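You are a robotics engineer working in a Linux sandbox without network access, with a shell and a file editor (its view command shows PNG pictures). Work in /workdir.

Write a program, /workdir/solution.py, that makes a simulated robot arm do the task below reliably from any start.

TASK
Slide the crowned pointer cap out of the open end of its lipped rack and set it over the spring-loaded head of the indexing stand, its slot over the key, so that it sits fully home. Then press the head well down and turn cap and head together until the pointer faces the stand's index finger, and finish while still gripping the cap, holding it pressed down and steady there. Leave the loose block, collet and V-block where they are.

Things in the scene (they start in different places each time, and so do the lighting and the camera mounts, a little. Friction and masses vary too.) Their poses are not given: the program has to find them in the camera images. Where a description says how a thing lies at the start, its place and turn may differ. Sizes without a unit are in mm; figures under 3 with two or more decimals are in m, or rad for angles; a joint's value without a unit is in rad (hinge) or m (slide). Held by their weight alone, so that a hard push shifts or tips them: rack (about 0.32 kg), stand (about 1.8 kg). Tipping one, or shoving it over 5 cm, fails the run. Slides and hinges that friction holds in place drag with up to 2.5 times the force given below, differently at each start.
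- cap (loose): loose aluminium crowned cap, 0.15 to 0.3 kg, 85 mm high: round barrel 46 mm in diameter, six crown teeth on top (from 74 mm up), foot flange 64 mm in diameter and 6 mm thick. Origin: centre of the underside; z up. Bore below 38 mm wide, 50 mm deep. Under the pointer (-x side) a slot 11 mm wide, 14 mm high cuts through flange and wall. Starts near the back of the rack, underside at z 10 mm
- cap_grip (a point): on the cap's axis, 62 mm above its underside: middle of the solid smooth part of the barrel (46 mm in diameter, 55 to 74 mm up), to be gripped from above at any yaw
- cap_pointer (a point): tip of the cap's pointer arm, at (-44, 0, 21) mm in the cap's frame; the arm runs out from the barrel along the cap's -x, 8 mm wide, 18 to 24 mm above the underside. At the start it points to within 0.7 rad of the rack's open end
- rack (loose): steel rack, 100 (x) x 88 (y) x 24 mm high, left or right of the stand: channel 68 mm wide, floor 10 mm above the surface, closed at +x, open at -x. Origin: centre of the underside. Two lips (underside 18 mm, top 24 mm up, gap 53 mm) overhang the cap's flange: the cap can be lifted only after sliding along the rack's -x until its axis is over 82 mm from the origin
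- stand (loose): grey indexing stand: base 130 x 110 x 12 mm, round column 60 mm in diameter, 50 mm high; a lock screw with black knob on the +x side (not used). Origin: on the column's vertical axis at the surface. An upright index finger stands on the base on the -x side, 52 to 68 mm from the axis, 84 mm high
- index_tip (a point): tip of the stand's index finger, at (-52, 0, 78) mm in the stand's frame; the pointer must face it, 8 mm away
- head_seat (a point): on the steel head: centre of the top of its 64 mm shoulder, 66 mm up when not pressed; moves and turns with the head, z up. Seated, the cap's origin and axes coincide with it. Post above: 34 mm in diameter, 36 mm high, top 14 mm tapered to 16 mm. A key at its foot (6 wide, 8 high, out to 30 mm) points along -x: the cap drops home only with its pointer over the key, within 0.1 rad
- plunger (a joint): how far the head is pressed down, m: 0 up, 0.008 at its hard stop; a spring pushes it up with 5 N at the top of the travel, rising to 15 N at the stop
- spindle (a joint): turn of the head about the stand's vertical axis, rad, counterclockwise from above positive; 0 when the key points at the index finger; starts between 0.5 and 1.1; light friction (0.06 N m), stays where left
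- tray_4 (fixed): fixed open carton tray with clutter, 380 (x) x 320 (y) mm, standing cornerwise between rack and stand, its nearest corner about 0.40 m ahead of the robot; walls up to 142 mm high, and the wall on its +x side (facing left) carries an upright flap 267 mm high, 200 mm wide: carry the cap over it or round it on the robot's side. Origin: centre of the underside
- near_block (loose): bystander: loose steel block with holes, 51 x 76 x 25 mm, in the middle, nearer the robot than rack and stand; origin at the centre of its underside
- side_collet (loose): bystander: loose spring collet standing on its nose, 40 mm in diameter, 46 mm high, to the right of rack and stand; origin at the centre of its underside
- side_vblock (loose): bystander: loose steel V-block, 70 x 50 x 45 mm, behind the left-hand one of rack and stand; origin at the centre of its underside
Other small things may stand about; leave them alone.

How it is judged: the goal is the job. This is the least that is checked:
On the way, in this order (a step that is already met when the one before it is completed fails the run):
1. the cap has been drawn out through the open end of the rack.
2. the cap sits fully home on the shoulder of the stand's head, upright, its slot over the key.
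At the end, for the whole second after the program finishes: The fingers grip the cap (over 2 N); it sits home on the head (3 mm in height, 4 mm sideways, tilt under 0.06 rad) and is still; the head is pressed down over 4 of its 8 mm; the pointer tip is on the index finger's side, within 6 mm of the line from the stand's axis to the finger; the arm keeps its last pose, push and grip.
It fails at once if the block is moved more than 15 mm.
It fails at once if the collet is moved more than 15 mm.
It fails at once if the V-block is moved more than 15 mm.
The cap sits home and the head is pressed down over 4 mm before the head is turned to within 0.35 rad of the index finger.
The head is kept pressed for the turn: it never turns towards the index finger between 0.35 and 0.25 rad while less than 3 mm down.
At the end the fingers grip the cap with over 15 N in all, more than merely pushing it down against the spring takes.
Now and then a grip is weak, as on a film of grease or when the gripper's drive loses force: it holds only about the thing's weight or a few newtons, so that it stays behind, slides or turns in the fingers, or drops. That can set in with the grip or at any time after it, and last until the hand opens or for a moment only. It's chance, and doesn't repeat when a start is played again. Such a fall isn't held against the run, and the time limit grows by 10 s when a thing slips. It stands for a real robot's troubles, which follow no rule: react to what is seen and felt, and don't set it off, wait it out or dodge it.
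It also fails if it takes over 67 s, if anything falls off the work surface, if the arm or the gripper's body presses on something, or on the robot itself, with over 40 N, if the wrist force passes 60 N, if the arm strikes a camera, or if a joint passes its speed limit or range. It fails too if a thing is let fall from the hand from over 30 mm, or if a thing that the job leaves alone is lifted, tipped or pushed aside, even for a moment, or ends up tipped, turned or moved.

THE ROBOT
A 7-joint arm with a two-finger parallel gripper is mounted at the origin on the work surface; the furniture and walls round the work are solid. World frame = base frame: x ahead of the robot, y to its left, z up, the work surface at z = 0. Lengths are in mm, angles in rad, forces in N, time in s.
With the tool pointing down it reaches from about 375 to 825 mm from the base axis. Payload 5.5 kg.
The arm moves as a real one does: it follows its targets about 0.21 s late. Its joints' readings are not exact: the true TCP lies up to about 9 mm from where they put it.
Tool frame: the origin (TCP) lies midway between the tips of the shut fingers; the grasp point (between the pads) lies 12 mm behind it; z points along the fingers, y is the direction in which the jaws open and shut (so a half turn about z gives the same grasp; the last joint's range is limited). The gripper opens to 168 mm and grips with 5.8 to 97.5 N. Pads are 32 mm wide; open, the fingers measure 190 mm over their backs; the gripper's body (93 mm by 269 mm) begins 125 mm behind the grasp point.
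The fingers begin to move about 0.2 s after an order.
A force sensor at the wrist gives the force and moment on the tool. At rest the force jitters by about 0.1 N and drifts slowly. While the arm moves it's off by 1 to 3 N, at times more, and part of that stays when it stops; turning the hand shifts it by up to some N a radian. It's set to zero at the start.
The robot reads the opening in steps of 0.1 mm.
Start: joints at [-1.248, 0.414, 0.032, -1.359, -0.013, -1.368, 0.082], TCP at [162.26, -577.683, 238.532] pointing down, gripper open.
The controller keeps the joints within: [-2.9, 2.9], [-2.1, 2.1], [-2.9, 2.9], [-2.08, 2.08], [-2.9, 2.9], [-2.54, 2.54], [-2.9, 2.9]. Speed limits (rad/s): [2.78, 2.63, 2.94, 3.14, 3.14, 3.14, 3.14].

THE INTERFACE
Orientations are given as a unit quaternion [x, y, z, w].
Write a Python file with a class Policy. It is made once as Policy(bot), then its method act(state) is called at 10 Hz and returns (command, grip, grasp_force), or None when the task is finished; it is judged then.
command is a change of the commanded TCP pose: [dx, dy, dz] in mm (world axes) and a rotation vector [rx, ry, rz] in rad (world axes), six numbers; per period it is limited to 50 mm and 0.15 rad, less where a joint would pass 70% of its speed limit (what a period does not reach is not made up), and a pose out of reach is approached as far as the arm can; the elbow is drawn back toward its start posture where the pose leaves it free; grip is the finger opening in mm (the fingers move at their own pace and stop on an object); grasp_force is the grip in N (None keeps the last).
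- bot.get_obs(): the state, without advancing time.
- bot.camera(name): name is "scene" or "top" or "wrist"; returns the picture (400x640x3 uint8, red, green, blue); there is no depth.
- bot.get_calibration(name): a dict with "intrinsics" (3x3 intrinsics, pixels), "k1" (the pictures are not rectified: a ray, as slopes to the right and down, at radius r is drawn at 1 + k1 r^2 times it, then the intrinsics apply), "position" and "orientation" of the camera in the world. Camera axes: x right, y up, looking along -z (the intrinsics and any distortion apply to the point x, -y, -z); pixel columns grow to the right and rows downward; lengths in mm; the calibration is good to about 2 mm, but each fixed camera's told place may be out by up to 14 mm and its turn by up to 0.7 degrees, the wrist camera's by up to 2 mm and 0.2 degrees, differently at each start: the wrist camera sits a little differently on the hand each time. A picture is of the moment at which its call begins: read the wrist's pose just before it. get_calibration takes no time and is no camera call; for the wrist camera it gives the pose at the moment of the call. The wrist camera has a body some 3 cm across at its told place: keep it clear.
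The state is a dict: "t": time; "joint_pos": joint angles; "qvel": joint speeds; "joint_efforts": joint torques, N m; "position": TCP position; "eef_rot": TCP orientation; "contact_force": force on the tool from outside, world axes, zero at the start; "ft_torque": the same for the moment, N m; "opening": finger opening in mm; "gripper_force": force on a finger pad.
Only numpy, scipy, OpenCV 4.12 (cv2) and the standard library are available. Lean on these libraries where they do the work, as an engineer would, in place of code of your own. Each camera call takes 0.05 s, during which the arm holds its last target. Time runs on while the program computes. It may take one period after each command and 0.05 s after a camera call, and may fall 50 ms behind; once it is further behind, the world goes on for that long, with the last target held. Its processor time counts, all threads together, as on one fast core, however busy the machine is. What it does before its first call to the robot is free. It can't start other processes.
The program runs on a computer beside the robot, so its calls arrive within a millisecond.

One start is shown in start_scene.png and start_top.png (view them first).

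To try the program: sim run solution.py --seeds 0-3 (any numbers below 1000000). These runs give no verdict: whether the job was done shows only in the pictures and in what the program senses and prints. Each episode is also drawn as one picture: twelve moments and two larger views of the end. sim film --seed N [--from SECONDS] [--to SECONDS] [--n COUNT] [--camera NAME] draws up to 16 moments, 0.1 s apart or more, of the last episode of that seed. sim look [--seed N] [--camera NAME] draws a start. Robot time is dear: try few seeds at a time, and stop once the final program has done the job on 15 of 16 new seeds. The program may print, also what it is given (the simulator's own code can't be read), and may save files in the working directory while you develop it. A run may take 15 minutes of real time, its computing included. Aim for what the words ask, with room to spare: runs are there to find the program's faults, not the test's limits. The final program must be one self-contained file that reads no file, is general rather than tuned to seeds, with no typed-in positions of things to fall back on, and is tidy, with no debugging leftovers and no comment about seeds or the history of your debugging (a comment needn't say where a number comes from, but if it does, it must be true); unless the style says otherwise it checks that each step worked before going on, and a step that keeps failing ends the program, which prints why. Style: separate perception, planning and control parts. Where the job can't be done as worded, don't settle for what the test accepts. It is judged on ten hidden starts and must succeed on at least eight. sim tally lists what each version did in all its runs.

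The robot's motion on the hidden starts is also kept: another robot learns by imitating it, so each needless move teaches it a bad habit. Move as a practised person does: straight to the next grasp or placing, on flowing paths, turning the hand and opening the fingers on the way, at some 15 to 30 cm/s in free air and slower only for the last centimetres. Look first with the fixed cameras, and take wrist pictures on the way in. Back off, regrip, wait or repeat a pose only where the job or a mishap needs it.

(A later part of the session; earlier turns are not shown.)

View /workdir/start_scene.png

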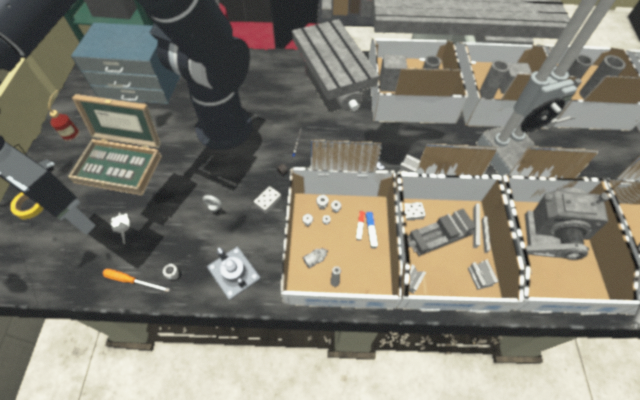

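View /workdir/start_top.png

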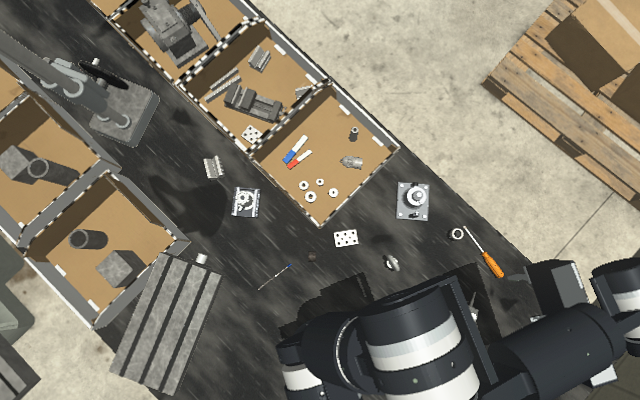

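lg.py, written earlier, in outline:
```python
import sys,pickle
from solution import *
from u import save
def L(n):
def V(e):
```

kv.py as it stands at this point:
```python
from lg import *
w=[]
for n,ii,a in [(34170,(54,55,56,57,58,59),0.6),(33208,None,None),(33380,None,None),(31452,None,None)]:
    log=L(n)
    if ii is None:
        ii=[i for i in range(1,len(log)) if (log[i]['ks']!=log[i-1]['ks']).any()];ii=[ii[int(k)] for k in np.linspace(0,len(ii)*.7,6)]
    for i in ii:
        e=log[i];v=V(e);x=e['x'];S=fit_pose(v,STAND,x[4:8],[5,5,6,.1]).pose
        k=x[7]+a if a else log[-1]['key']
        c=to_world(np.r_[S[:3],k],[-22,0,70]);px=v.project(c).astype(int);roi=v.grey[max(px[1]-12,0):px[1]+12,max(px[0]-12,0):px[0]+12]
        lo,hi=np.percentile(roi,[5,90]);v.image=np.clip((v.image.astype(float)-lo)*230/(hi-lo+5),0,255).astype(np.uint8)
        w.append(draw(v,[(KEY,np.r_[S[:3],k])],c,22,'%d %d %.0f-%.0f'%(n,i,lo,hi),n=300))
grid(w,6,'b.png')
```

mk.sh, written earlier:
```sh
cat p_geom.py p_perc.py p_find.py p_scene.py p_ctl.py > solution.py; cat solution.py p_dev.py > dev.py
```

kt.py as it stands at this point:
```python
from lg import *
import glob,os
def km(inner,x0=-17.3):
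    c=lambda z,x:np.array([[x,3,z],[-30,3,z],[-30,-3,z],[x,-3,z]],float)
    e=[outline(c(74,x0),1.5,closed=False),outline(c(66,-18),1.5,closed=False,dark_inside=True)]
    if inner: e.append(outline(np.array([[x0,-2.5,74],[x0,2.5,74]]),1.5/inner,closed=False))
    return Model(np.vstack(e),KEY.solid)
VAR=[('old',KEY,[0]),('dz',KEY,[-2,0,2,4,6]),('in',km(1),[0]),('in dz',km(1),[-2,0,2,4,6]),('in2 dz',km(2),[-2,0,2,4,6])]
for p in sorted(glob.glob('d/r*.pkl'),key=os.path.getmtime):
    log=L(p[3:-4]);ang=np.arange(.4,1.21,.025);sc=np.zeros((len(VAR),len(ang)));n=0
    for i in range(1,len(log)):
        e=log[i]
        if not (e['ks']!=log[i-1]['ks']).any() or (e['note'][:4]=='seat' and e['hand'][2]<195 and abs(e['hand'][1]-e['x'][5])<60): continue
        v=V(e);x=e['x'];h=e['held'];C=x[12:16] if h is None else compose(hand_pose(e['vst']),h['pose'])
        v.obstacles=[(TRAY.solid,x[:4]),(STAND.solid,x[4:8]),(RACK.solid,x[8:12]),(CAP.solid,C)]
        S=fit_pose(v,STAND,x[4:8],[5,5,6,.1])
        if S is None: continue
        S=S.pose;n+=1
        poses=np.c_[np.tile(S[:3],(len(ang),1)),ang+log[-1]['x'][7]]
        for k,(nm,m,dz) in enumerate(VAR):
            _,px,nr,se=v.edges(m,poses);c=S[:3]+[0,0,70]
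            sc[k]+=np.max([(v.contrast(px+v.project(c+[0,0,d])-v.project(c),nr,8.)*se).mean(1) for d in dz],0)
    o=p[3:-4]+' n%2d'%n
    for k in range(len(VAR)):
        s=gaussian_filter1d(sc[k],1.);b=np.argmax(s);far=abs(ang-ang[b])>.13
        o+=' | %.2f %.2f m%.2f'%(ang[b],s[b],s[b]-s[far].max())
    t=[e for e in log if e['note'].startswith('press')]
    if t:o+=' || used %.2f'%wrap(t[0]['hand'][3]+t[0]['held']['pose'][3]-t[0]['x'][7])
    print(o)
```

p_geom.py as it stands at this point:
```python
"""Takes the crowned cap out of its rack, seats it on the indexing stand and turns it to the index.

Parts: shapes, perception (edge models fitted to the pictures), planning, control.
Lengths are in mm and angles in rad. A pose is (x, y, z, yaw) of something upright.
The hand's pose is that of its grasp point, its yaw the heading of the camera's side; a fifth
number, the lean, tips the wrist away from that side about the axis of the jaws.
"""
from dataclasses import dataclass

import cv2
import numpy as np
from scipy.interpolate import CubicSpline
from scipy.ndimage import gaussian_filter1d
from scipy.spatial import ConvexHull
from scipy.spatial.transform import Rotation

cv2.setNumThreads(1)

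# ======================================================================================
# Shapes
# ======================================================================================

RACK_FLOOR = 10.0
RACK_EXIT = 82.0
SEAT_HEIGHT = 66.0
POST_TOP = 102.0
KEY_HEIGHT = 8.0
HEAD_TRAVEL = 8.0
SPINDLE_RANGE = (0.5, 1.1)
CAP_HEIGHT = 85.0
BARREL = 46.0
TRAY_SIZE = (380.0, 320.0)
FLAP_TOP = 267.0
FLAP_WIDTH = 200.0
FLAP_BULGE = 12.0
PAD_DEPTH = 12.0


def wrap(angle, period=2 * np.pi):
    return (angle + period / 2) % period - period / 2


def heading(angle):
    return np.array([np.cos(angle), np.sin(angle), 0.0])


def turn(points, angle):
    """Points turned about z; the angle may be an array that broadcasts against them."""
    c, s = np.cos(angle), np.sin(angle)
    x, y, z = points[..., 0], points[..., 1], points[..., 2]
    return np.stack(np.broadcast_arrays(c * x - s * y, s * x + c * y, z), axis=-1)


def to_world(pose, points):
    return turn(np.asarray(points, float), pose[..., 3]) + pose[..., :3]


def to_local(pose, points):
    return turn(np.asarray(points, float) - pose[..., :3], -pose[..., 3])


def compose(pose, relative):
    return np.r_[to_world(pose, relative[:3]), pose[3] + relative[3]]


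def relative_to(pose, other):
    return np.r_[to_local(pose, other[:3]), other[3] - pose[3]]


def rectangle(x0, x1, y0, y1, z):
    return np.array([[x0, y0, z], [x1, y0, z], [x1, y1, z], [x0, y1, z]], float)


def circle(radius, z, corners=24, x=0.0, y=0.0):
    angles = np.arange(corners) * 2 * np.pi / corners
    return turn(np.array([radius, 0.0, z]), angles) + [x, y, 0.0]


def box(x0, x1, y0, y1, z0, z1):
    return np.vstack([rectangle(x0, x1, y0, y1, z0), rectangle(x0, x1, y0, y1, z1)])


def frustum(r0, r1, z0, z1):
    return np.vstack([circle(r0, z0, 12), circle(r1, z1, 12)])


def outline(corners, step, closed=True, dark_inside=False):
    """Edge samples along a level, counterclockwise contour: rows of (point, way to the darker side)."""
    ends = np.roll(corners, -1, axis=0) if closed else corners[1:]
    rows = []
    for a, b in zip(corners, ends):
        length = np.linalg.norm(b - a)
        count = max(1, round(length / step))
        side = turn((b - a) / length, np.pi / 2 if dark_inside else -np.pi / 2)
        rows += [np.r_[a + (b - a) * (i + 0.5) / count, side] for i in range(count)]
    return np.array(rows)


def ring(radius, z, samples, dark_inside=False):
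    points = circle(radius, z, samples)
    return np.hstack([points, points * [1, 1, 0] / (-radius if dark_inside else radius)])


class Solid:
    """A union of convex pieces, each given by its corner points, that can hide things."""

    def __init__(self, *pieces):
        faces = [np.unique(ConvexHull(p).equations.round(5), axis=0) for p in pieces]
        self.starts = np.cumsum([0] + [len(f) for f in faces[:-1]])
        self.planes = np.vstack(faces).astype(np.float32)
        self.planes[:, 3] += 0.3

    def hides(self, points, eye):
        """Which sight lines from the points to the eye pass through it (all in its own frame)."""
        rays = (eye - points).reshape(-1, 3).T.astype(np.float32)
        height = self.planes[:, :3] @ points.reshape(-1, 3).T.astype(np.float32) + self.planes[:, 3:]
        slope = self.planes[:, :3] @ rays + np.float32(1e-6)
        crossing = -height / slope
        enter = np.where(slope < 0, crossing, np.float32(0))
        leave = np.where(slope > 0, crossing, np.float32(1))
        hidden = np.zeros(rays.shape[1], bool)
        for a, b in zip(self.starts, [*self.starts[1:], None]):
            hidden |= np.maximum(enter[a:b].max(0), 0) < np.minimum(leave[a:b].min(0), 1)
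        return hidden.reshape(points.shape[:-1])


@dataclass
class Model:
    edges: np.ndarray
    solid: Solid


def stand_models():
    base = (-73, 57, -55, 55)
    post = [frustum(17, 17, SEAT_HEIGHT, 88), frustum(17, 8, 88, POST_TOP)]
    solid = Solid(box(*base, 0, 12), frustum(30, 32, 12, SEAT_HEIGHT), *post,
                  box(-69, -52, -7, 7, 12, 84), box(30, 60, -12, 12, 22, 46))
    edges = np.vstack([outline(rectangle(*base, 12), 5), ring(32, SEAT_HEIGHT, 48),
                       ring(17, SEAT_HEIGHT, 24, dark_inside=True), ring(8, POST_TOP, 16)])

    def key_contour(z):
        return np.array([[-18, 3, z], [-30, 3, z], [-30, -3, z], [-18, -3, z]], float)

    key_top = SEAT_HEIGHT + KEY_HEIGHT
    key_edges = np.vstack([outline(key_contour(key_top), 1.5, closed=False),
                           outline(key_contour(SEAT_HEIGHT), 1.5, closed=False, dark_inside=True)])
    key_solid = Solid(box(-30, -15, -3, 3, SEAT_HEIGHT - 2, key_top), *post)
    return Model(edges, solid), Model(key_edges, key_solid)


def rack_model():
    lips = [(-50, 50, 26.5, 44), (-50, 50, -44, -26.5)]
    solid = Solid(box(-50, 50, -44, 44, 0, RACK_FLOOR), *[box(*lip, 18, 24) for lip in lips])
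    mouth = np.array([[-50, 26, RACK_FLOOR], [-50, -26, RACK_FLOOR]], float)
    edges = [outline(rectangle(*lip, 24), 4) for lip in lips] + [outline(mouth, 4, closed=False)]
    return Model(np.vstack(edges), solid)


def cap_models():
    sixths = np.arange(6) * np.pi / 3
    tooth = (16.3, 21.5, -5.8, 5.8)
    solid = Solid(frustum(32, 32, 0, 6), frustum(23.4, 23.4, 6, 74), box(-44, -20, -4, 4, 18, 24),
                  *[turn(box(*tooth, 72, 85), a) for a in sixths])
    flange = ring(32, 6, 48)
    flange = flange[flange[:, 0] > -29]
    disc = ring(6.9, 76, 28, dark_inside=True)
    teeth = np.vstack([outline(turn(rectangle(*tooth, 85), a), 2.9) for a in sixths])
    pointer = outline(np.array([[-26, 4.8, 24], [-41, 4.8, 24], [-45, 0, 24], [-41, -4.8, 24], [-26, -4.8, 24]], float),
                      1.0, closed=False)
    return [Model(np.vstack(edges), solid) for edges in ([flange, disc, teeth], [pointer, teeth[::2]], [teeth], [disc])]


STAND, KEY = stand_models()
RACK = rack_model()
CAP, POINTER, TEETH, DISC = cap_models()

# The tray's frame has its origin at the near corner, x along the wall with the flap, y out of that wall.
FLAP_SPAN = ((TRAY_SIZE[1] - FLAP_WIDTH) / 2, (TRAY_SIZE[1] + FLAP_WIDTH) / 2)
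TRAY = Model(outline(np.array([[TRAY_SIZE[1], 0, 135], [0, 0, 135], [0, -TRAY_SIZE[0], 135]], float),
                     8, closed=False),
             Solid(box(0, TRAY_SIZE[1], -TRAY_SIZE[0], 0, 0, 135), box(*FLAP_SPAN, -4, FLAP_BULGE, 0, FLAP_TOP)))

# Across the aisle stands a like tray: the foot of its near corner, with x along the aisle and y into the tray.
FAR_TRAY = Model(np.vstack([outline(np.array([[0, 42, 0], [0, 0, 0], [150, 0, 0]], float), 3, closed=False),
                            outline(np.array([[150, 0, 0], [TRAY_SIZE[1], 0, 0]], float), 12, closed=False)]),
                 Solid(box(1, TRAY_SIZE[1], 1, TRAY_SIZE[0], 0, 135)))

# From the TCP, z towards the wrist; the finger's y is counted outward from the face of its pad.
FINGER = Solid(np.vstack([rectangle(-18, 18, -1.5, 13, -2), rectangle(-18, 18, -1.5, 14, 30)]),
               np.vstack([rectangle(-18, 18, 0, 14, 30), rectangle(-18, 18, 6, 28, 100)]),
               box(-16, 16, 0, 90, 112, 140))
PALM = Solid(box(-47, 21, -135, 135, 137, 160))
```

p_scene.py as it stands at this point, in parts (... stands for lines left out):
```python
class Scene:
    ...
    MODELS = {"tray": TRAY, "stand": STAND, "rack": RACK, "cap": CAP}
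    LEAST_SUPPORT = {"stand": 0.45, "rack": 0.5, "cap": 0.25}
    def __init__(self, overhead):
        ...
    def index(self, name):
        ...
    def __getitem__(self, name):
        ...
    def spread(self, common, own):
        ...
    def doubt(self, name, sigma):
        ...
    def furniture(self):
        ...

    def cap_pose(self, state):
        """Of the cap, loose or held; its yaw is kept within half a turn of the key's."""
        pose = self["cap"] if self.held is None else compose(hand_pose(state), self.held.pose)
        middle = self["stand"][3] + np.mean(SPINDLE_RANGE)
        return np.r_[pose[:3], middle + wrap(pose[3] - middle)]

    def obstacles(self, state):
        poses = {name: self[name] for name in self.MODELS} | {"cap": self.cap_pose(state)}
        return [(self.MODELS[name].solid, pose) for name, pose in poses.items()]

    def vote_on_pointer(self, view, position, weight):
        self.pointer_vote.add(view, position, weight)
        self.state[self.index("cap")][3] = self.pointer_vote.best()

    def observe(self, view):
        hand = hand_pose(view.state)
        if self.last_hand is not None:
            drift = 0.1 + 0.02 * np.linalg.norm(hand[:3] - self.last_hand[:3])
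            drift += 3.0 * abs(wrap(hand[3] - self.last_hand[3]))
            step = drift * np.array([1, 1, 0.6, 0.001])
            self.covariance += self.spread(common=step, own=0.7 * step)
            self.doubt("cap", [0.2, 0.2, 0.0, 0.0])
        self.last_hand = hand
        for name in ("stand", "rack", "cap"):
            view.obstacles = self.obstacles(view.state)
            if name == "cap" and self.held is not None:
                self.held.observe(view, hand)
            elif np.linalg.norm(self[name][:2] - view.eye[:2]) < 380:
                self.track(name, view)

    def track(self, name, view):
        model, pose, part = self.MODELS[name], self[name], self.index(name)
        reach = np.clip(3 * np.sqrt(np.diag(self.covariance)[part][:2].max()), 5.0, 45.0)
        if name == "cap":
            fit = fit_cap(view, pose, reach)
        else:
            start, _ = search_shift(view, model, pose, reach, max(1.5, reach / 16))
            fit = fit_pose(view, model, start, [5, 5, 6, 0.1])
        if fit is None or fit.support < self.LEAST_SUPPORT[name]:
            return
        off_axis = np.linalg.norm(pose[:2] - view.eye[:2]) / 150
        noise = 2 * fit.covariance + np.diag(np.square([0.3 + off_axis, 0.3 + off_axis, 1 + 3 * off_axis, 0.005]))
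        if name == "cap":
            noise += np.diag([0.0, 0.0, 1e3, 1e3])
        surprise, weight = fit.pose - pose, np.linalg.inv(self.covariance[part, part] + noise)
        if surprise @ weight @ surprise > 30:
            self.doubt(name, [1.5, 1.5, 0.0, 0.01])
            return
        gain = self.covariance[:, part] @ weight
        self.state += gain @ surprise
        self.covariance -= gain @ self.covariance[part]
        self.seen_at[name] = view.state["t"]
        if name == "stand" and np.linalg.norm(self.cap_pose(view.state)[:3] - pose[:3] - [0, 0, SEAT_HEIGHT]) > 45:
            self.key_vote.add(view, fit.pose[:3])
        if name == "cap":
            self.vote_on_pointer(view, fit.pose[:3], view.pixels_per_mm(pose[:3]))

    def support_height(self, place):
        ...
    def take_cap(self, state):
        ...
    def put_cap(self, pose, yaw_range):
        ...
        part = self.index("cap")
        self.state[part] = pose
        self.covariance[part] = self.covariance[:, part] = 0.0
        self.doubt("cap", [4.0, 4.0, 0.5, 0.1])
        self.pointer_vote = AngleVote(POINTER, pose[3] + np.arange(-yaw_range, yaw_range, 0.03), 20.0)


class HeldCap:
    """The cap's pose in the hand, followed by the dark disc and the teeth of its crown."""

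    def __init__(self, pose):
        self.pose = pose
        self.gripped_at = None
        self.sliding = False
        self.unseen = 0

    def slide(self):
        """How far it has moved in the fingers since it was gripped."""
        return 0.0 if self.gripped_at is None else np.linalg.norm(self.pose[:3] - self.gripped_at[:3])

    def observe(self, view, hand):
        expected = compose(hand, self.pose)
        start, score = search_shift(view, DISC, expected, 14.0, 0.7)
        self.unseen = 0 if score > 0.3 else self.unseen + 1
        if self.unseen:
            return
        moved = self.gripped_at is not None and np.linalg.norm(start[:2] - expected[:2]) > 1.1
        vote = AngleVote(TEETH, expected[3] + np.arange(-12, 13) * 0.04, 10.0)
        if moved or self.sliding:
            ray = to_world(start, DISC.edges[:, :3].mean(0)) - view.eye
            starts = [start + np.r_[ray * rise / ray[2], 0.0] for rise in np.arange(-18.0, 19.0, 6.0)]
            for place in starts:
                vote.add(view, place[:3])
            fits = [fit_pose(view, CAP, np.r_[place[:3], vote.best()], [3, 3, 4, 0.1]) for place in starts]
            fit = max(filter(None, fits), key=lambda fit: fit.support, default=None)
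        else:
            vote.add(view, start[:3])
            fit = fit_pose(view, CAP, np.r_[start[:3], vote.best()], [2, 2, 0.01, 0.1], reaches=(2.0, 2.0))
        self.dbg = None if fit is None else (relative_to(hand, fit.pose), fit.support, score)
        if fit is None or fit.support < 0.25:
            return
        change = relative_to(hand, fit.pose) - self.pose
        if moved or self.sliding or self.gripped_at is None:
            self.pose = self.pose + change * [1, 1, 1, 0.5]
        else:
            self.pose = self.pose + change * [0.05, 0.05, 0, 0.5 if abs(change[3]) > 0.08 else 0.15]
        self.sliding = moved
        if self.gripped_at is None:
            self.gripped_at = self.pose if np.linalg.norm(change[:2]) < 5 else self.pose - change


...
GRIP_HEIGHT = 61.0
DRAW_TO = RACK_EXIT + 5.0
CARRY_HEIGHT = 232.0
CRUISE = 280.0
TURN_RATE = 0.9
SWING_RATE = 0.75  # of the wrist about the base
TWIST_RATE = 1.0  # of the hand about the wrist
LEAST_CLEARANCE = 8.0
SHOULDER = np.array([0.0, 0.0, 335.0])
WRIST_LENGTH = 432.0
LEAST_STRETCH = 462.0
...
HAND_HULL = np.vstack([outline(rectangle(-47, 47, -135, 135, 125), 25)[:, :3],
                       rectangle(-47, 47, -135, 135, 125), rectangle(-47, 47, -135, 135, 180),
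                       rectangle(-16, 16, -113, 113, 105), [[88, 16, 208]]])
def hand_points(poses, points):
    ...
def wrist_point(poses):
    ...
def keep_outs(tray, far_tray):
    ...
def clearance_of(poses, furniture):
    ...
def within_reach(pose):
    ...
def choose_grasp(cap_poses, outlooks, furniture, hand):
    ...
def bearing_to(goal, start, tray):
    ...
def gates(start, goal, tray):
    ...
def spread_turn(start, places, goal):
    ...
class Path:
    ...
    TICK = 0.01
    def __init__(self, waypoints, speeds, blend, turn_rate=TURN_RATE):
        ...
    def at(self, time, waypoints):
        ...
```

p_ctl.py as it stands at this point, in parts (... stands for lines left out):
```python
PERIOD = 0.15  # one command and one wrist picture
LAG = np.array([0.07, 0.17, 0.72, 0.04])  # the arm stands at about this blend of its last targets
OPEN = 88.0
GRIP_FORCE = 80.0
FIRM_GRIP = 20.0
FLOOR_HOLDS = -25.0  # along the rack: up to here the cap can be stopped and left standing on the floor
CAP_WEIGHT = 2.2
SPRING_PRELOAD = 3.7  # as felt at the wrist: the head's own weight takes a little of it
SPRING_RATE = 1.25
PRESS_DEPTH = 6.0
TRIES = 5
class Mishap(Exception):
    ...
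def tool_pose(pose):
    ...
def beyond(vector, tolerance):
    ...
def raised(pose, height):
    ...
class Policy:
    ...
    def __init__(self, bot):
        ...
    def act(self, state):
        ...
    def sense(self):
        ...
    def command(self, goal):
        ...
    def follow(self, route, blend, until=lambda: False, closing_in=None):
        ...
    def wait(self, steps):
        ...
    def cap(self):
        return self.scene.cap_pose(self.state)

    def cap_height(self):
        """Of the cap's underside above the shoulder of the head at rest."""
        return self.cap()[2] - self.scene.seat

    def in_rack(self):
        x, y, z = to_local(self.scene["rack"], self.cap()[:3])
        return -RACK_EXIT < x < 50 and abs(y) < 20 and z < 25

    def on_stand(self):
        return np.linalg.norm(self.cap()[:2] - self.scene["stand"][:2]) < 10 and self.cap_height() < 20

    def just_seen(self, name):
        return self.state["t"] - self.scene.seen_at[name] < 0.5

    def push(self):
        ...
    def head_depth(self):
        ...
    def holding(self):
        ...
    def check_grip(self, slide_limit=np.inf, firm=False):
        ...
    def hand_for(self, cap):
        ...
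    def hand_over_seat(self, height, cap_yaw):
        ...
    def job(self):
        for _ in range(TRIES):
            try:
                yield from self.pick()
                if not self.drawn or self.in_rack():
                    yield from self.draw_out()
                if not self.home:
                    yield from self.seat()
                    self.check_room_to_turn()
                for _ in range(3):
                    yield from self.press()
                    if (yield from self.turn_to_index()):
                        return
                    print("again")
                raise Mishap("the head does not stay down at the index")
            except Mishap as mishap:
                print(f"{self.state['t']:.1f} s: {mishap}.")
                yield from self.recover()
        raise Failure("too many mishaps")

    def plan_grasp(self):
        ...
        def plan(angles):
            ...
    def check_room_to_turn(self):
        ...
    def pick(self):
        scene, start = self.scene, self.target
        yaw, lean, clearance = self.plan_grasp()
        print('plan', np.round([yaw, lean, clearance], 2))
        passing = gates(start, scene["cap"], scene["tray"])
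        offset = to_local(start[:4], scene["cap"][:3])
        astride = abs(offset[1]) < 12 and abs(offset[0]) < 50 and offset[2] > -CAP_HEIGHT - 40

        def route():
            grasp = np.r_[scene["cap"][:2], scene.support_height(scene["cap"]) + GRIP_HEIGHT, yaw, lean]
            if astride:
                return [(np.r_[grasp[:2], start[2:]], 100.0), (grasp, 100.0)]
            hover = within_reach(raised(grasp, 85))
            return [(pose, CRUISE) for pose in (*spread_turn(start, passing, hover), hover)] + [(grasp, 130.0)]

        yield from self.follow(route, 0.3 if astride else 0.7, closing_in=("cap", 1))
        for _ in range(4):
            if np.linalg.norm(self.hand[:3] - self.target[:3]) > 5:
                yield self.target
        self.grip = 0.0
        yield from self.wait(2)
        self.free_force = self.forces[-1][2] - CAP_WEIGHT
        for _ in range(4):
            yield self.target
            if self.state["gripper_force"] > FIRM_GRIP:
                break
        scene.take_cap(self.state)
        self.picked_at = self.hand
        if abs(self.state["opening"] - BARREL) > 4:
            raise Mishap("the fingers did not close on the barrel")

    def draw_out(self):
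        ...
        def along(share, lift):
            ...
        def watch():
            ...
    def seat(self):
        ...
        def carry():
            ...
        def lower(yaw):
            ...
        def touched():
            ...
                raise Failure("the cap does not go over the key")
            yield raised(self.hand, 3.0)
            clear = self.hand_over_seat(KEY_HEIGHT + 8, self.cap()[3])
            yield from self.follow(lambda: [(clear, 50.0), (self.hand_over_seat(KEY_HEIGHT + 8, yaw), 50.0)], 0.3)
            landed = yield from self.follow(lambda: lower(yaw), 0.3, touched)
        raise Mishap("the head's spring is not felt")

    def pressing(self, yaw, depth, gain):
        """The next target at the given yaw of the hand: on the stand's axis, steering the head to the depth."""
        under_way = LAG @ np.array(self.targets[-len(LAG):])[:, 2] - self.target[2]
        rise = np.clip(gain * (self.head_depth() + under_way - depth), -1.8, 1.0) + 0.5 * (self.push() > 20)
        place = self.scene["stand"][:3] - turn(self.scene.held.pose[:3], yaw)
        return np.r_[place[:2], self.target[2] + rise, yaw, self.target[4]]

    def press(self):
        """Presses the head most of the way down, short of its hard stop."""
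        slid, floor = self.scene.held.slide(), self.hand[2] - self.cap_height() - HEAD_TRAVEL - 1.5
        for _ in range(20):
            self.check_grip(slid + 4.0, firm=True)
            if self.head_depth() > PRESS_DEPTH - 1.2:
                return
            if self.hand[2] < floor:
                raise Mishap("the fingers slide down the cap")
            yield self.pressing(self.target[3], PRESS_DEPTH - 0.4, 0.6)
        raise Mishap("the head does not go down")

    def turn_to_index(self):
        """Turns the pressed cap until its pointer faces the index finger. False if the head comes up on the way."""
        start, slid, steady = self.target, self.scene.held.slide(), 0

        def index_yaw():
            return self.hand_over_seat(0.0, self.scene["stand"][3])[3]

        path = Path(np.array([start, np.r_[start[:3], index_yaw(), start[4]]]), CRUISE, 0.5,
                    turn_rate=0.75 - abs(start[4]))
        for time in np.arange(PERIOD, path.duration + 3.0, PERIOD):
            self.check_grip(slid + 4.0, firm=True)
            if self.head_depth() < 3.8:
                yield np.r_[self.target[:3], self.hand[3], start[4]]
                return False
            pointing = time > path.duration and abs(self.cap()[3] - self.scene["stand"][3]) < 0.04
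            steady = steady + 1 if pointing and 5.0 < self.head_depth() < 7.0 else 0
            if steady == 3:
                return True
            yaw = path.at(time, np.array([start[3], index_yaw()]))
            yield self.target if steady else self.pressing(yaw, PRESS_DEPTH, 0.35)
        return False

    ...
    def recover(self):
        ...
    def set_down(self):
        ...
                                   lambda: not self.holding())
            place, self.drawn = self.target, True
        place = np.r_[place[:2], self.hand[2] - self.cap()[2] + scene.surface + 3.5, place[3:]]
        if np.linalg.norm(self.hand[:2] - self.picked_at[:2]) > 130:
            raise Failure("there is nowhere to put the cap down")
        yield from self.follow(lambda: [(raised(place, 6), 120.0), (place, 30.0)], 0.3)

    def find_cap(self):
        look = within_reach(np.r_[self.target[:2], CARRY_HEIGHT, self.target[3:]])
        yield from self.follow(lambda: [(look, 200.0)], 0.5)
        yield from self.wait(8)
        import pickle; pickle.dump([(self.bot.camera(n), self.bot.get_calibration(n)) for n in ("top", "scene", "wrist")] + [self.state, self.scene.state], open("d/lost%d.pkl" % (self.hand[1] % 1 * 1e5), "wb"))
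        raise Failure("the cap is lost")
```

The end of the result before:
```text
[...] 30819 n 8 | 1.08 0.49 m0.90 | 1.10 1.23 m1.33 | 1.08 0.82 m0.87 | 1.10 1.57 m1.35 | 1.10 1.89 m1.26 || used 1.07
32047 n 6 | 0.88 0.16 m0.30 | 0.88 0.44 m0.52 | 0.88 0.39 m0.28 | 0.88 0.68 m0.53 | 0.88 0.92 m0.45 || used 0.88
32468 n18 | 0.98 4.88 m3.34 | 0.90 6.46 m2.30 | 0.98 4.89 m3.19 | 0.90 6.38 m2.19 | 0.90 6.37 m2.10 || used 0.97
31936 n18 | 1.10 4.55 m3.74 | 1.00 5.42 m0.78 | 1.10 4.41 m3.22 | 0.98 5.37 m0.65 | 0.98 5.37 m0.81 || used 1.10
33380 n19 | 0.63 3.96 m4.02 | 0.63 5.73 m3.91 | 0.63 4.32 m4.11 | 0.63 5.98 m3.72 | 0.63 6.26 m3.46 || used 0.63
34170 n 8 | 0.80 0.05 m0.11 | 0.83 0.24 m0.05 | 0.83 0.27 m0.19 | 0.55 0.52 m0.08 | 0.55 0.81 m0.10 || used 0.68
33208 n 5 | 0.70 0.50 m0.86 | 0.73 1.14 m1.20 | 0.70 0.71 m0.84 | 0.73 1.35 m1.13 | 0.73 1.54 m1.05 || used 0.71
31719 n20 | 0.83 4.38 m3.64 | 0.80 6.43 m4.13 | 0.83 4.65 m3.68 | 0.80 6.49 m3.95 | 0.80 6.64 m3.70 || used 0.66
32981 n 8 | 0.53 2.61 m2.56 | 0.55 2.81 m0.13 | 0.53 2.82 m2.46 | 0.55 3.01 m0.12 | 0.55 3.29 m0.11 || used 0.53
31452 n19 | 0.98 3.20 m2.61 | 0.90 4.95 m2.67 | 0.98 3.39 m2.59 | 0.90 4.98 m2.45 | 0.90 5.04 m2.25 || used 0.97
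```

```bash
cd /workdir; cat > kv.py <<'E'
from lg import *
w=[]
for n,ii in [(34170,(55,56,57,58)),(31936,(6,9,12,15)),(33510,None)]:
    log=L(n)
    if ii is None:
        ii=[i for i in range(1,len(log)) if (log[i]['ks']!=log[i-1]['ks']).any()][:4]
    for i in ii:
        e=log[i];v=V(e);x=e['x'];S=fit_pose(v,STAND,x[4:8],[5,5,6,.1]).pose
        w.append(draw(v,[(STAND,S),(KEY,np.r_[S[:3],log[-1]['key']])],S[:3]+[0,0,66],50,'%d %d %s'%(n,i,f(S-x[4:8])),n=450))
grid(w,4,'b.png')
E
python3 kv.py
```

View /workdir/b.png

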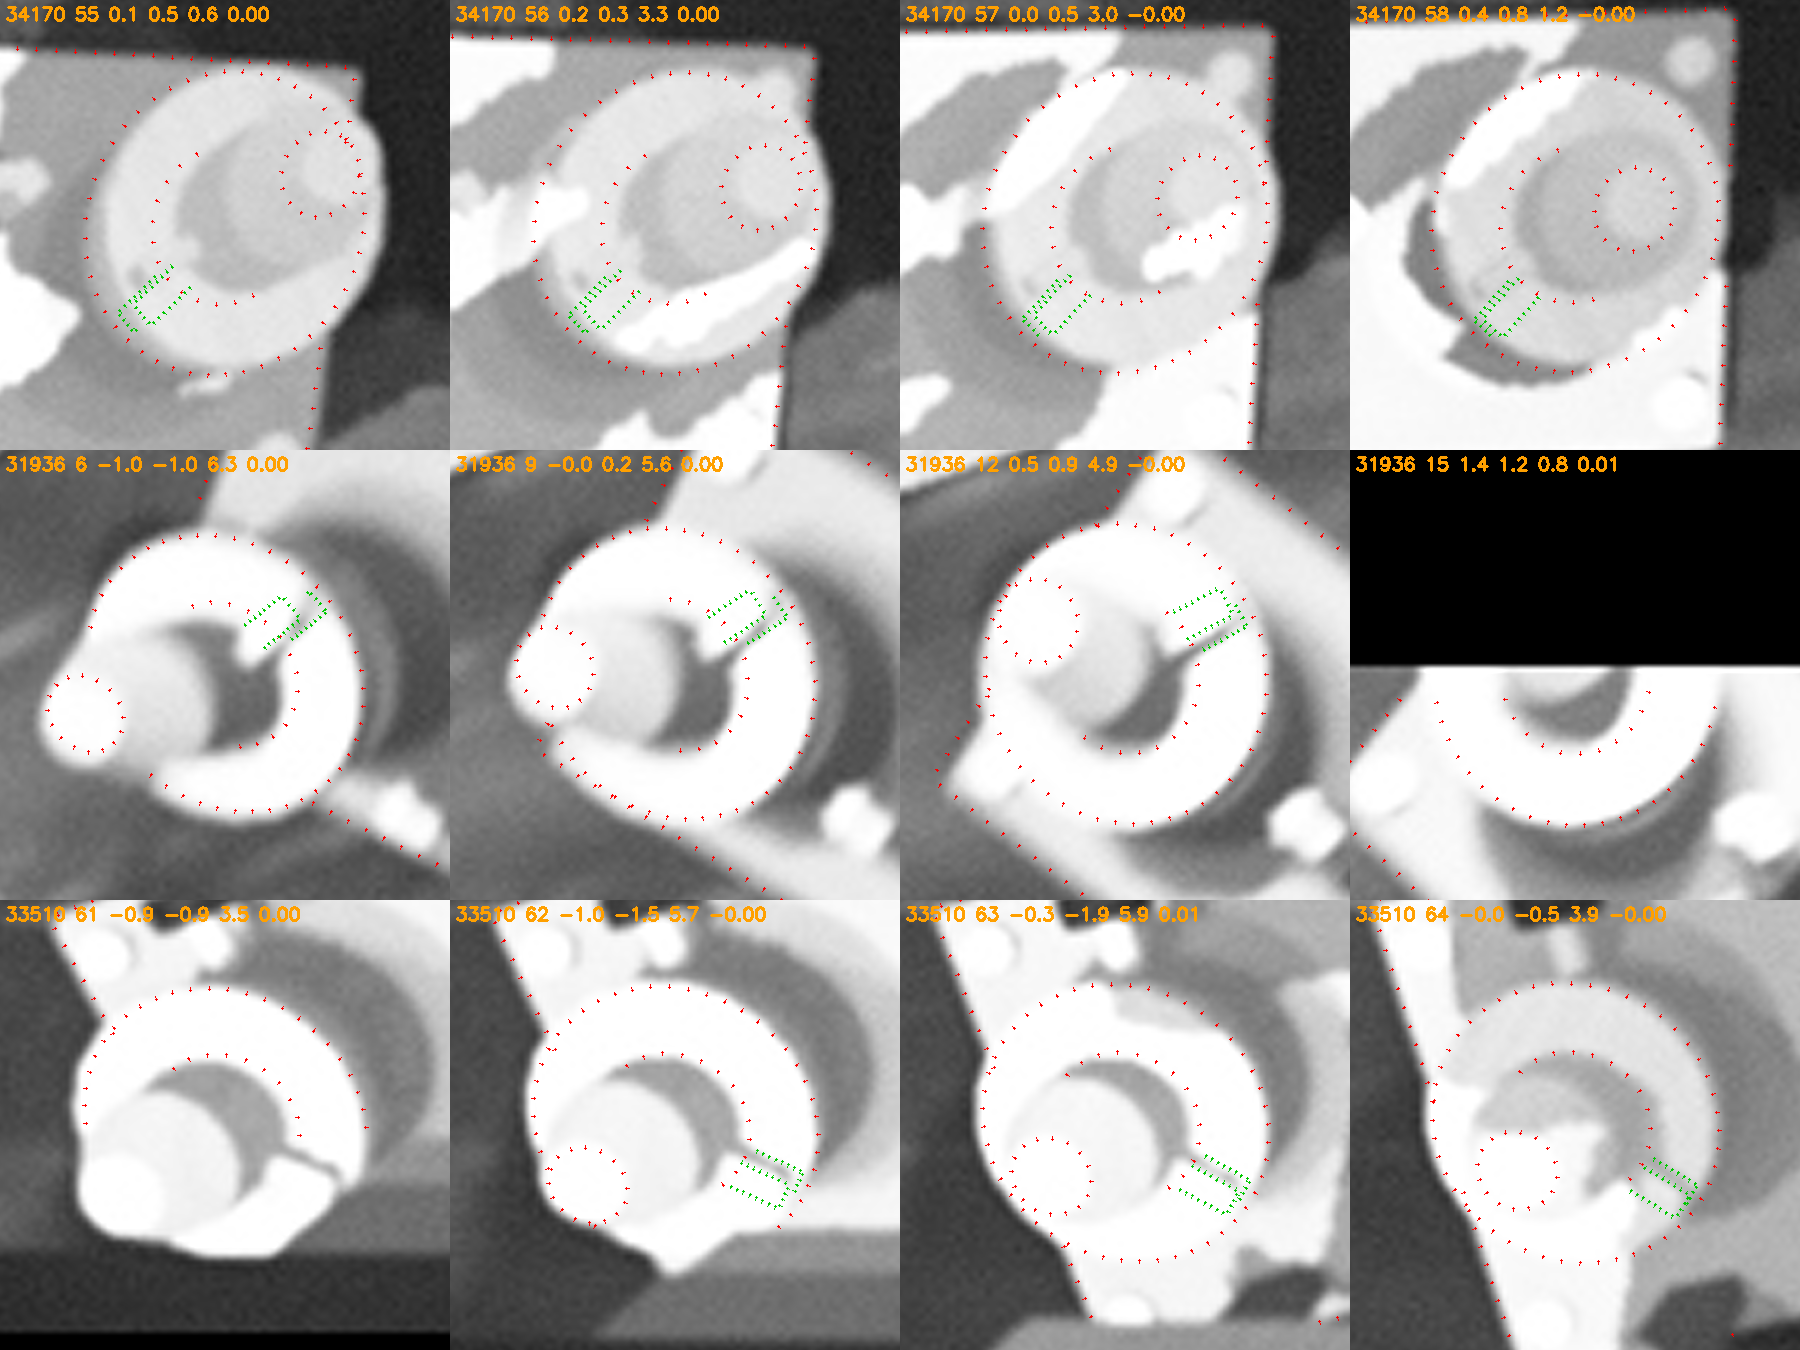

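```bash
cd /workdir; cat > kt.py <<'E'
from lg import *
import glob,os
def km(inner,x0=-17.3):
    c=lambda z,x:np.array([[x,3,z],[-30,3,z],[-30,-3,z],[x,-3,z]],float)
    e=[outline(c(74,x0),1.5,closed=False),outline(c(66,-18),1.5,closed=False,dark_inside=True)]
    if inner: e.append(outline(np.array([[x0,-2.5,74],[x0,2.5,74]]),1.5/inner,closed=False))
    return Model(np.vstack(e),KEY.solid)
HEAD=Model(np.vstack([ring(32,66,32),ring(17,66,48,dark_inside=True)]),STAND.solid)
HEAD2=Model(np.vstack([ring(32,66,32),ring(16,66,48,dark_inside=True)]),STAND.solid)
HEAD2.solid=Solid(frustum(15.8,15.8,66,88),frustum(17,8,88,102))
def reg(v,S,m):
    F=fit_pose(v,m,S+[0,0,3,0],[3,3,.01,.01],reaches=(3.,2.,1.5));return S if F is None else F.pose
VAR=[(KEY,lambda v,S:S),(km(1),lambda v,S:S+[0,0,3,0]),(KEY,lambda v,S:reg(v,S,HEAD)),(km(1),lambda v,S:reg(v,S,HEAD)),(km(1),lambda v,S:reg(v,S,HEAD2))]
for p in sorted(glob.glob('d/r*.pkl'),key=os.path.getmtime):
    log=L(p[3:-4]);ang=np.arange(.4,1.21,.025);sc=np.zeros((len(VAR),len(ang)));n=0
    for i in range(1,len(log)):
        e=log[i]
        if not (e['ks']!=log[i-1]['ks']).any() or (e['note'][:4]=='seat' and e['hand'][2]<195 and abs(e['hand'][1]-e['x'][5])<60): continue
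        v=V(e);x=e['x'];h=e['held'];C=x[12:16] if h is None else compose(hand_pose(e['vst']),h['pose'])
        v.obstacles=[(TRAY.solid,x[:4]),(RACK.solid,x[8:12]),(CAP.solid,C)]
        S=fit_pose(v,STAND,x[4:8],[5,5,6,.1])
        if S is None: continue
        S=S.pose;n+=1
        for k,(m,g) in enumerate(VAR):
            poses=np.c_[np.tile(g(v,S)[:3],(len(ang),1)),ang+log[-1]['x'][7]]
            _,px,nr,se=v.edges(m,poses)
            sc[k]+=(v.contrast(px,nr,8.)*se).mean(1)
    o=p[3:-4]+' n%2d'%n
    for k in range(len(VAR)):
        s=gaussian_filter1d(sc[k],1.);b=np.argmax(s);far=abs(ang-ang[b])>.13
        o+=' | %.2f %.2f m%.2f'%(ang[b],s[b],s[b]-s[far].max())
    t=[e for e in log if e['note'].startswith('press')]
    if t:o+=' || used %.2f'%wrap(t[0]['hand'][3]+t[0]['held']['pose'][3]-t[0]['x'][7])
    print(o)
E
python3 kt.py
```

```text
33830 n 7 | 0.85 0.95 m1.17 | 0.90 1.89 m1.63 | 0.88 1.61 m1.87 | 0.88 1.91 m1.78 | 0.85 1.93 m1.76 || used 0.85
31570 n17 | 1.13 4.41 m3.98 | 1.08 5.71 m5.01 | 1.08 5.61 m5.17 | 1.08 5.77 m4.97 | 1.10 5.74 m4.88 || used 1.11
33001 n 4 | 0.78 0.30 m0.30 | 0.80 0.83 m0.75 | 0.80 0.61 m0.71 | 0.80 0.78 m0.74 | 0.78 0.82 m0.74 || used 0.78
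31016 n17 | 0.65 2.17 m2.55 | 0.63 3.91 m3.72 | 0.60 3.84 m4.13 | 0.60 4.26 m3.91 | 0.60 4.61 m4.49 || used 0.66
31146 n 8 | 1.10 2.42 m2.04 | 1.15 3.03 m2.34 | 1.13 2.74 m2.30 | 1.13 2.95 m2.25 | 1.10 2.96 m2.27 || used 1.11
33453 n20 | 1.00 5.31 m5.15 | 0.98 6.50 m5.89 | 0.95 6.86 m6.58 | 0.95 7.03 m6.14 | 0.98 6.77 m5.91 || used 1.01
34082 n13 | 0.55 2.27 m2.61 | 0.53 3.50 m3.39 | 0.48 2.69 m2.89 | 0.48 3.21 m2.83 | 0.50 3.53 m3.45
33070 n19 | 0.98 2.14 m3.76 | 1.00 6.71 m5.30 | 1.00 4.87 m5.63 | 1.00 5.92 m5.51 | 0.98 5.97 m5.25
32398 n19 | 0.98 3.26 m3.05 | 0.95 3.81 m3.00 | 0.90 3.47 m3.53 | 0.90 3.88 m3.36 | 0.93 4.12 m3.72 || used 0.96
31184 n 5 | 0.68 0.44 m0.48 | 0.73 0.70 m0.60 | 0.73 0.67 m0.72 | 0.73 0.81 m0.65 | 0.70 0.79 m0.68 || used 0.68
30802 n25 | 0.75 4.99 m3.57 | 0.68 5.61 m4.36 | 0.68 4.48 m3.53 | 0.68 5.11 m3.26 | 0.65 5.52 m3.43 || used 0.73
31003 n 7 | 0.95 0.39 m0.70 | 0.98 1.65 m1.69 | 0.95 1.48 m1.83 | 0.95 1.77 m1.84 | 0.95 1.64 m1.68 || used 0.96
33510 n 5 | 0.78 1.05 m0.79 | 0.83 1.16 m0.80 | 0.83 1.06 m0.85 | 0.83 1.16 m0.82 | 0.80 1.23 m0.84 || used 0.77
31413 n 8 | 1.03 1.05 m1.17 | 0.98 1.80 m1.62 | 0.93 1.73 m1.75 | 0.93 1.92 m1.75 | 0.98 1.95 m1.78 || used 1.03
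32753 n15 | 1.15 4.17 m3.10 | 1.10 5.32 m4.48 | 1.10 5.40 m4.77 | 1.10 5.71 m4.79 | 1.10 5.78 m4.69 || used 1.15
30305 n 8 | 0.98 0.24 m0.66 | 0.90 0.93 m0.84 | 0.85 0.62 m0.69 | 0.83 0.89 m0.65 | 0.88 0.97 m0.77 || used 0.97
30819 n 8 | 1.10 0.50 m0.90 | 1.10 1.48 m1.45 | 1.03 1.11 m1.33 | 1.03 1.46 m1.26 | 1.03 1.31 m1.19 || used 1.07
32047 n 6 | 0.90 0.20 m0.34 | 0.88 0.55 m0.42 | 0.88 0.44 m0.67 | 0.88 0.66 m0.61 | 0.90 0.67 m0.65 || used 0.88
32468 n18 | 0.98 4.94 m3.36 | 0.93 5.84 m4.42 | 0.95 6.42 m4.82 | 0.95 6.44 m4.78 | 0.95 6.36 m4.72 || used 0.97
31936 n18 | 1.10 4.61 m3.81 | 1.03 5.01 m3.67 | 1.03 5.12 m4.21 | 1.03 5.10 m3.65 | 1.05 5.46 m3.90 || used 1.10
33380 n19 | 0.63 3.83 m4.28 | 0.60 5.16 m4.48 | 0.60 5.21 m5.77 | 0.60 5.80 m5.43 | 0.63 6.18 m6.24 || used 0.63
34170 n 8 | 0.80 0.05 m0.11 | 0.80 0.10 m0.12 | 0.55 0.41 m0.63 | 0.55 0.79 m0.76 | 0.55 0.56 m0.53 || used 0.68
33208 n 5 | 0.70 0.50 m0.86 | 0.73 1.27 m1.32 | 0.70 1.01 m1.36 | 0.70 1.24 m1.32 | 0.68 1.12 m1.21 || used 0.71
31719 n20 | 0.83 4.35 m3.78 | 0.80 5.60 m4.85 | 0.80 6.20 m5.57 | 0.80 6.34 m5.50 | 0.78 6.50 m5.51 || used 0.66
32981 n 8 | 0.53 2.61 m2.55 | 0.60 2.93 m2.37 | 0.58 2.58 m2.39 | 0.58 2.79 m2.27 | 0.55 2.88 m2.49 || used 0.53
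31452 n19 | 0.98 3.25 m2.79 | 0.93 4.47 m4.58 | 0.95 4.91 m5.05 | 0.95 5.13 m4.95 | 0.98 4.98 m4.66 || used 0.97
```

```bash
cd /workdir; mkdir -p bak; cp p_*.py bak/; cat > ed.py <<'E'
def rep(fn,a,b):
    s=open(fn).read();assert s.count(a)==1,(fn,a,s.count(a));open(fn,'w').write(s.replace(a,b))
def cut(fn,a,b,new):
    s=open(fn).read();i=s.index(a);j=s.index(b,i) if b else len(s);open(fn,'w').write(s[:i]+new+s[j:])
E
cat > e1.py <<'E'
from ed import *
cut('p_geom.py','def stand_models():','def rack_model','''def stand_models():
    base = (-73, 57, -55, 55)
    tip = frustum(17, 8, 88, POST_TOP)
    post = [frustum(17, 17, SEAT_HEIGHT, 88), tip]
    solid = Solid(box(*base, 0, 12), frustum(30, 32, 12, SEAT_HEIGHT), *post,
                  box(-69, -52, -7, 7, 12, 84), box(30, 60, -12, 12, 22, 46))
    edges = np.vstack([outline(rectangle(*base, 12), 5), ring(32, SEAT_HEIGHT, 48),
                       ring(17, SEAT_HEIGHT, 24, dark_inside=True), ring(8, POST_TOP, 16)])

    head = Model(np.vstack([ring(32, SEAT_HEIGHT, 32), ring(16, SEAT_HEIGHT, 48, dark_inside=True)]),
                 Solid(frustum(15.8, 15.8, SEAT_HEIGHT, 88), tip))

    key_top = SEAT_HEIGHT + KEY_HEIGHT
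    key_foot = np.roll(rectangle(-30, -18, -3, 3, SEAT_HEIGHT), 2, axis=0)
    key = Model(np.vstack([outline(rectangle(-30, -17.3, -3, 3, key_top), 1.5),
                           outline(key_foot, 1.5, closed=False, dark_inside=True)]),
                Solid(box(-30, -15, -3, 3, SEAT_HEIGHT - 2, key_top), *post))
    return Model(edges, solid), head, key


''')
rep('p_geom.py','STAND, KEY = stand','STAND, HEAD, KEY = stand')
rep('p_geom.py','''    pointer = outline(np.array([[-26, 4.8, 24], [-41, 4.8, 24], [-45, 0, 24], [-41, -4.8, 24], [-26, -4.8, 24]], float),
                      1.0, closed=False)
''','''    arm = np.array([[-26, 4.8, 24], [-41, 4.8, 24], [-45, 0, 24], [-41, -4.8, 24], [-26, -4.8, 24]], float)
    pointer = outline(arm, 1.0, closed=False)
''')
rep('p_scene.py','''            self.key_vote.add(view, fit.pose[:3])
''','''            self.vote_on_key(view, fit.pose)
''')
rep('p_scene.py','''    def obstacles(self, state):
        poses = {name: self[name] for name in self.MODELS} | {"cap": self.cap_pose(state)}
        return [(self.MODELS[name].solid, pose) for name, pose in poses.items()]
''','''    def cap_in_rack(self, state):
        x, y, z = to_local(self["rack"], self.cap_pose(state)[:3])
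        return -RACK_EXIT < x < 50 and abs(y) < 20 and z < 25

    def obstacles(self, state, leave_out=None):
        poses = {name: self[name] for name in self.MODELS} | {"cap": self.cap_pose(state)}
        return [(self.MODELS[name].solid, pose) for name, pose in poses.items() if name != leave_out]

    def vote_on_key(self, view, stand):
        """The key is small, so it is sought from a fit of the head alone."""
        view.obstacles = self.obstacles(view.state, leave_out="stand")
        head = fit_pose(view, HEAD, stand + [0, 0, 3, 0], [3, 3, 0.01, 0.01], reaches=(3.0, 2.0, 1.5))
        if head is not None:
            self.key_vote.add(view, head.pose[:3])
''')
rep('p_scene.py','self.held.observe(view, hand)','self.held.observe(view, hand, dragged=self.cap_in_rack(view.state))')
cut('p_scene.py','    def observe(self, view, hand):','# =====','''    def observe(self, view, hand, dragged):
        """A slide along the fingers looks like a level shift; it is taken for one only while the cap is dragged."""
        expected = compose(hand, self.pose)
        found, score = search_shift(view, DISC, expected, 14.0, 0.7)
        self.unseen = 0 if score > 0.3 else self.unseen + 1
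        if self.unseen:
            return
        vote = AngleVote(TEETH, expected[3] + np.arange(-12, 13) * 0.04, 10.0)
        vote.add(view, found[:3])
        fit = fit_pose(view, CAP, np.r_[found[:3], vote.best()], [2, 2, 0.01, 0.1], reaches=(2.0, 2.0))
        if fit is not None and fit.support > 0.25:
            found = fit.pose
        change = relative_to(hand, found) - self.pose
        shift = np.linalg.norm(change[:2])
        if self.gripped_at is None:
            self.gripped_at = self.pose + change * (shift < 5)
            self.pose = self.pose + change * [1, 1, 0, 0.5]
        elif shift > 1.1 or self.sliding:
            sight = to_local(hand, view.eye) - self.pose[:3] - [0, 0, CAP_HEIGHT - 5]
            slope = sight[:2] / sight[2]
            rise = 0.0 if dragged else -slope @ change[:2] / (slope @ slope + 0.015)
            self.pose = self.pose + change * [1, 1, 0, 0.5] + np.r_[slope * rise, rise, 0.0]
            self.sliding = shift > 1.1
        else:
            self.pose = self.pose + change * [0.05, 0.05, 0, 0.5 if abs(change[3]) > 0.08 else 0.15]


''')
rep('p_scene.py','''

class HeldCap:''','''
    def search_for_cap(self, view):
        """Looks widely for the cap standing upright, round its last place and on the stand. True if found."""
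        view.obstacles = self.obstacles(view.state, leave_out="cap")
        fits = []
        for place, reach in ((np.r_[self["cap"][:2], self.surface], 90.0), (np.r_[self["stand"][:2], self.seat], 9.0)):
            pose, _ = search_shift(view, DISC, np.r_[place, 0.0], reach, 1.5)
            pose[2] = self.support_height(pose)
            pose, _ = search_shift(view, DISC, pose, 9.0, 0.7)
            vote = AngleVote(POINTER, np.arange(-np.pi, np.pi, 0.03), 20.0)
            vote.add(view, pose[:3])
            fits.append(fit_cap(view, np.r_[pose[:3], vote.best()], 3.0))
        fit = max(filter(None, fits), key=lambda fit: fit.support, default=None)
        if fit is None or fit.support < 0.4:
            return False
        self.put_cap(fit.pose, np.pi)
        self.vote_on_pointer(view, fit.pose[:3], 1.0)
        return True


class HeldCap:''')
C='p_ctl.py'
cut(C,'    def in_rack(self):','    def on_stand','''    def in_rack(self):
        return self.scene.cap_in_rack(self.state)

''')
rep(C,'                    print("again")\n','')
rep(C,'''        yaw, lean, clearance = self.plan_grasp()
        print('plan', np.round([yaw, lean, clearance], 2))
''','''        yaw, lean, _ = self.plan_grasp()
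''')
cut(C,'    def pressing(self','        place = self.scene["stand"]','''    def pressing(self, yaw, depth):
        """The next target at the given yaw of the hand: on the stand's axis, steering the head to the depth.

        The arm's readings show quick changes of depth; the spring's push, which is noisier, keeps them true.
        """
        self.scene.seat += 0.3 * (self.cap_height() + self.head_depth())
        under_way = LAG @ np.array(self.targets[-len(LAG):])[:, 2] - self.target[2]
        rise = np.clip(0.55 * (under_way - self.cap_height() - depth), -1.8, 1.0) + 0.5 * (self.push() > 20)
''')
rep(C,'PRESS_DEPTH - 0.4, 0.6)','PRESS_DEPTH - 0.4)')
rep(C,'PRESS_DEPTH, 0.35)','PRESS_DEPTH)')
rep(C,'turn_rate=0.75 - abs(start[4]))','turn_rate=0.5 if start[4] else 0.75)')
rep(C,'''        path = Path(np.array([start, np.r_''','''        # With the hand leaning, the whole arm takes part in the turn and holds the depth less well.
        path = Path(np.array([start, np.r_''')
rep(C,'turn_rate=0.5 if start[4] else 0.75)','turn_rate=0.5 if abs(start[4]) > 0.01 else 0.75)')
rep(C,'if self.head_depth() < 3.8:','if self.head_depth() < 3.4:')
cut(C,'    def find_cap(self):',None,'''    def find_cap(self):
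        """Rises for a wider view; the cap can be taken again only if it has come to rest upright."""
        look = within_reach(np.r_[self.target[:2], CARRY_HEIGHT, self.target[3:]])
        yield from self.follow(lambda: [(look, 200.0)], 0.5)
        for _ in range(5):
            yield self.target
            if self.scene.search_for_cap(self.view):
                return
        raise Failure("the cap is nowhere to be seen standing upright")
''')
E
python3 e1.py && sh mk.sh && cat > rp.py <<'E'
from lg import *
for n in sys.argv[1:]:
    log=L(n);H=None;o=[]
    for e in log:
        if not e['held']: H=None;continue
        if H is None: H=HeldCap(e['held']['pose'].copy());continue
        v=V(e);x=e['x'];hand=hand_pose(e['vst']);hand[3]=e['hand'][3]+wrap(hand[3]-e['hand'][3])
        v.obstacles=[(TRAY.solid,x[:4]),(STAND.solid,x[4:8]),(RACK.solid,x[8:12])]
        H.observe(v,hand,e['note'].startswith('draw'));o.append(np.r_[H.pose,H.slide(),H.unseen])
    if o:o=np.array(o);print(n,f(o[0][:4]),'->',f(o[-1][:4]),'maxslide %.1f'%o[:,4].max(),'unseen',o[:,5].max())
E
python3 rp.py $(ls -tr d/r*.pkl | sed 's/[^0-9]//g')
```

```text
33830 0.4 0.6 -60.3 1.02 -> 0.5 0.6 -60.3 1.02 maxslide 0.1 unseen 0.0
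31570 -0.9 -0.1 -61.7 0.51 -> -0.8 0.0 -61.7 0.53 maxslide 0.3 unseen 0.0
33001 -0.5 0.7 -61.3 1.69 -> -0.9 0.7 -57.2 1.73 maxslide 4.6 unseen 0.0
31016 -1.6 0.8 -61.6 0.95 -> -1.3 0.8 -61.6 0.96 maxslide 0.3 unseen 0.0
31146 1.3 -0.1 -60.2 0.55 -> 1.4 -0.2 -60.2 0.60 maxslide 0.2 unseen 0.0
33453 -0.5 0.2 -61.9 0.32 -> -0.1 0.4 -61.9 0.31 maxslide 0.5 unseen 0.0
34082 -0.8 -0.2 -62.1 0.76 -> 2.3 -13.5 -67.7 0.76 maxslide 14.7 unseen 1.0
33070 0.5 1.7 -60.8 1.25 -> -13.3 6.7 -26.4 1.24 maxslide 37.3 unseen 0.0
32398 -1.0 -0.4 -61.9 0.79 -> -1.5 -0.3 -61.9 0.78 maxslide 0.6 unseen 0.0
31184 -0.3 0.5 -60.7 0.94 -> -0.4 0.4 -60.7 0.95 maxslide 0.2 unseen 0.0
30802 -0.7 -0.5 -62.6 0.35 -> -0.2 -0.4 -62.6 0.38 maxslide 0.4 unseen 0.0
31003 0.4 0.0 -61.0 1.53 -> 0.3 -0.1 -61.0 1.55 maxslide 0.3 unseen 0.0
33510 -0.3 -1.2 -60.9 0.88 -> -0.3 -1.2 -61.2 0.86 maxslide 0.4 unseen 0.0
31413 0.3 -0.0 -60.9 -1.36 -> 0.3 -0.0 -62.5 -1.37 maxslide 2.3 unseen 1.0
32753 -0.6 0.4 -61.7 -0.02 -> -0.1 0.6 -61.7 -0.01 maxslide 0.5 unseen 0.0
30305 0.7 0.9 -61.2 -1.42 -> 0.6 1.0 -61.2 -1.44 maxslide 0.2 unseen 0.0
30819 -0.4 -0.1 -61.0 1.44 -> -0.2 -0.1 -61.0 1.42 maxslide 0.2 unseen 0.0
32047 -0.7 1.2 -61.0 1.36 -> -0.8 1.3 -61.0 1.37 maxslide 0.2 unseen 0.0
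32468 -0.2 1.8 -61.5 0.63 -> -0.3 1.7 -61.5 0.63 maxslide 0.3 unseen 0.0
31936 -0.5 2.3 -61.8 0.55 -> -0.5 2.2 -61.8 0.55 maxslide 0.2 unseen 0.0
33380 -1.0 0.1 -61.8 1.12 -> -0.5 0.2 -61.8 1.11 maxslide 0.5 unseen 0.0
34170 0.7 0.6 -61.2 -1.18 -> 0.7 0.6 -61.2 -1.19 maxslide 0.2 unseen 0.0
33208 -0.8 -0.1 -61.5 1.69 -> -0.8 -0.0 -61.5 1.68 maxslide 0.1 unseen 0.0
31719 -0.9 -0.1 -61.8 -0.24 -> -1.0 -0.0 -69.3 -0.25 maxslide 7.5 unseen 0.0
32981 1.4 2.2 -60.6 0.89 -> 1.0 2.1 -60.6 0.86 maxslide 0.5 unseen 0.0
31452 -0.8 1.4 -61.8 0.28 -> -0.4 1.8 -61.8 0.32 maxslide 0.5 unseen 0.0
```

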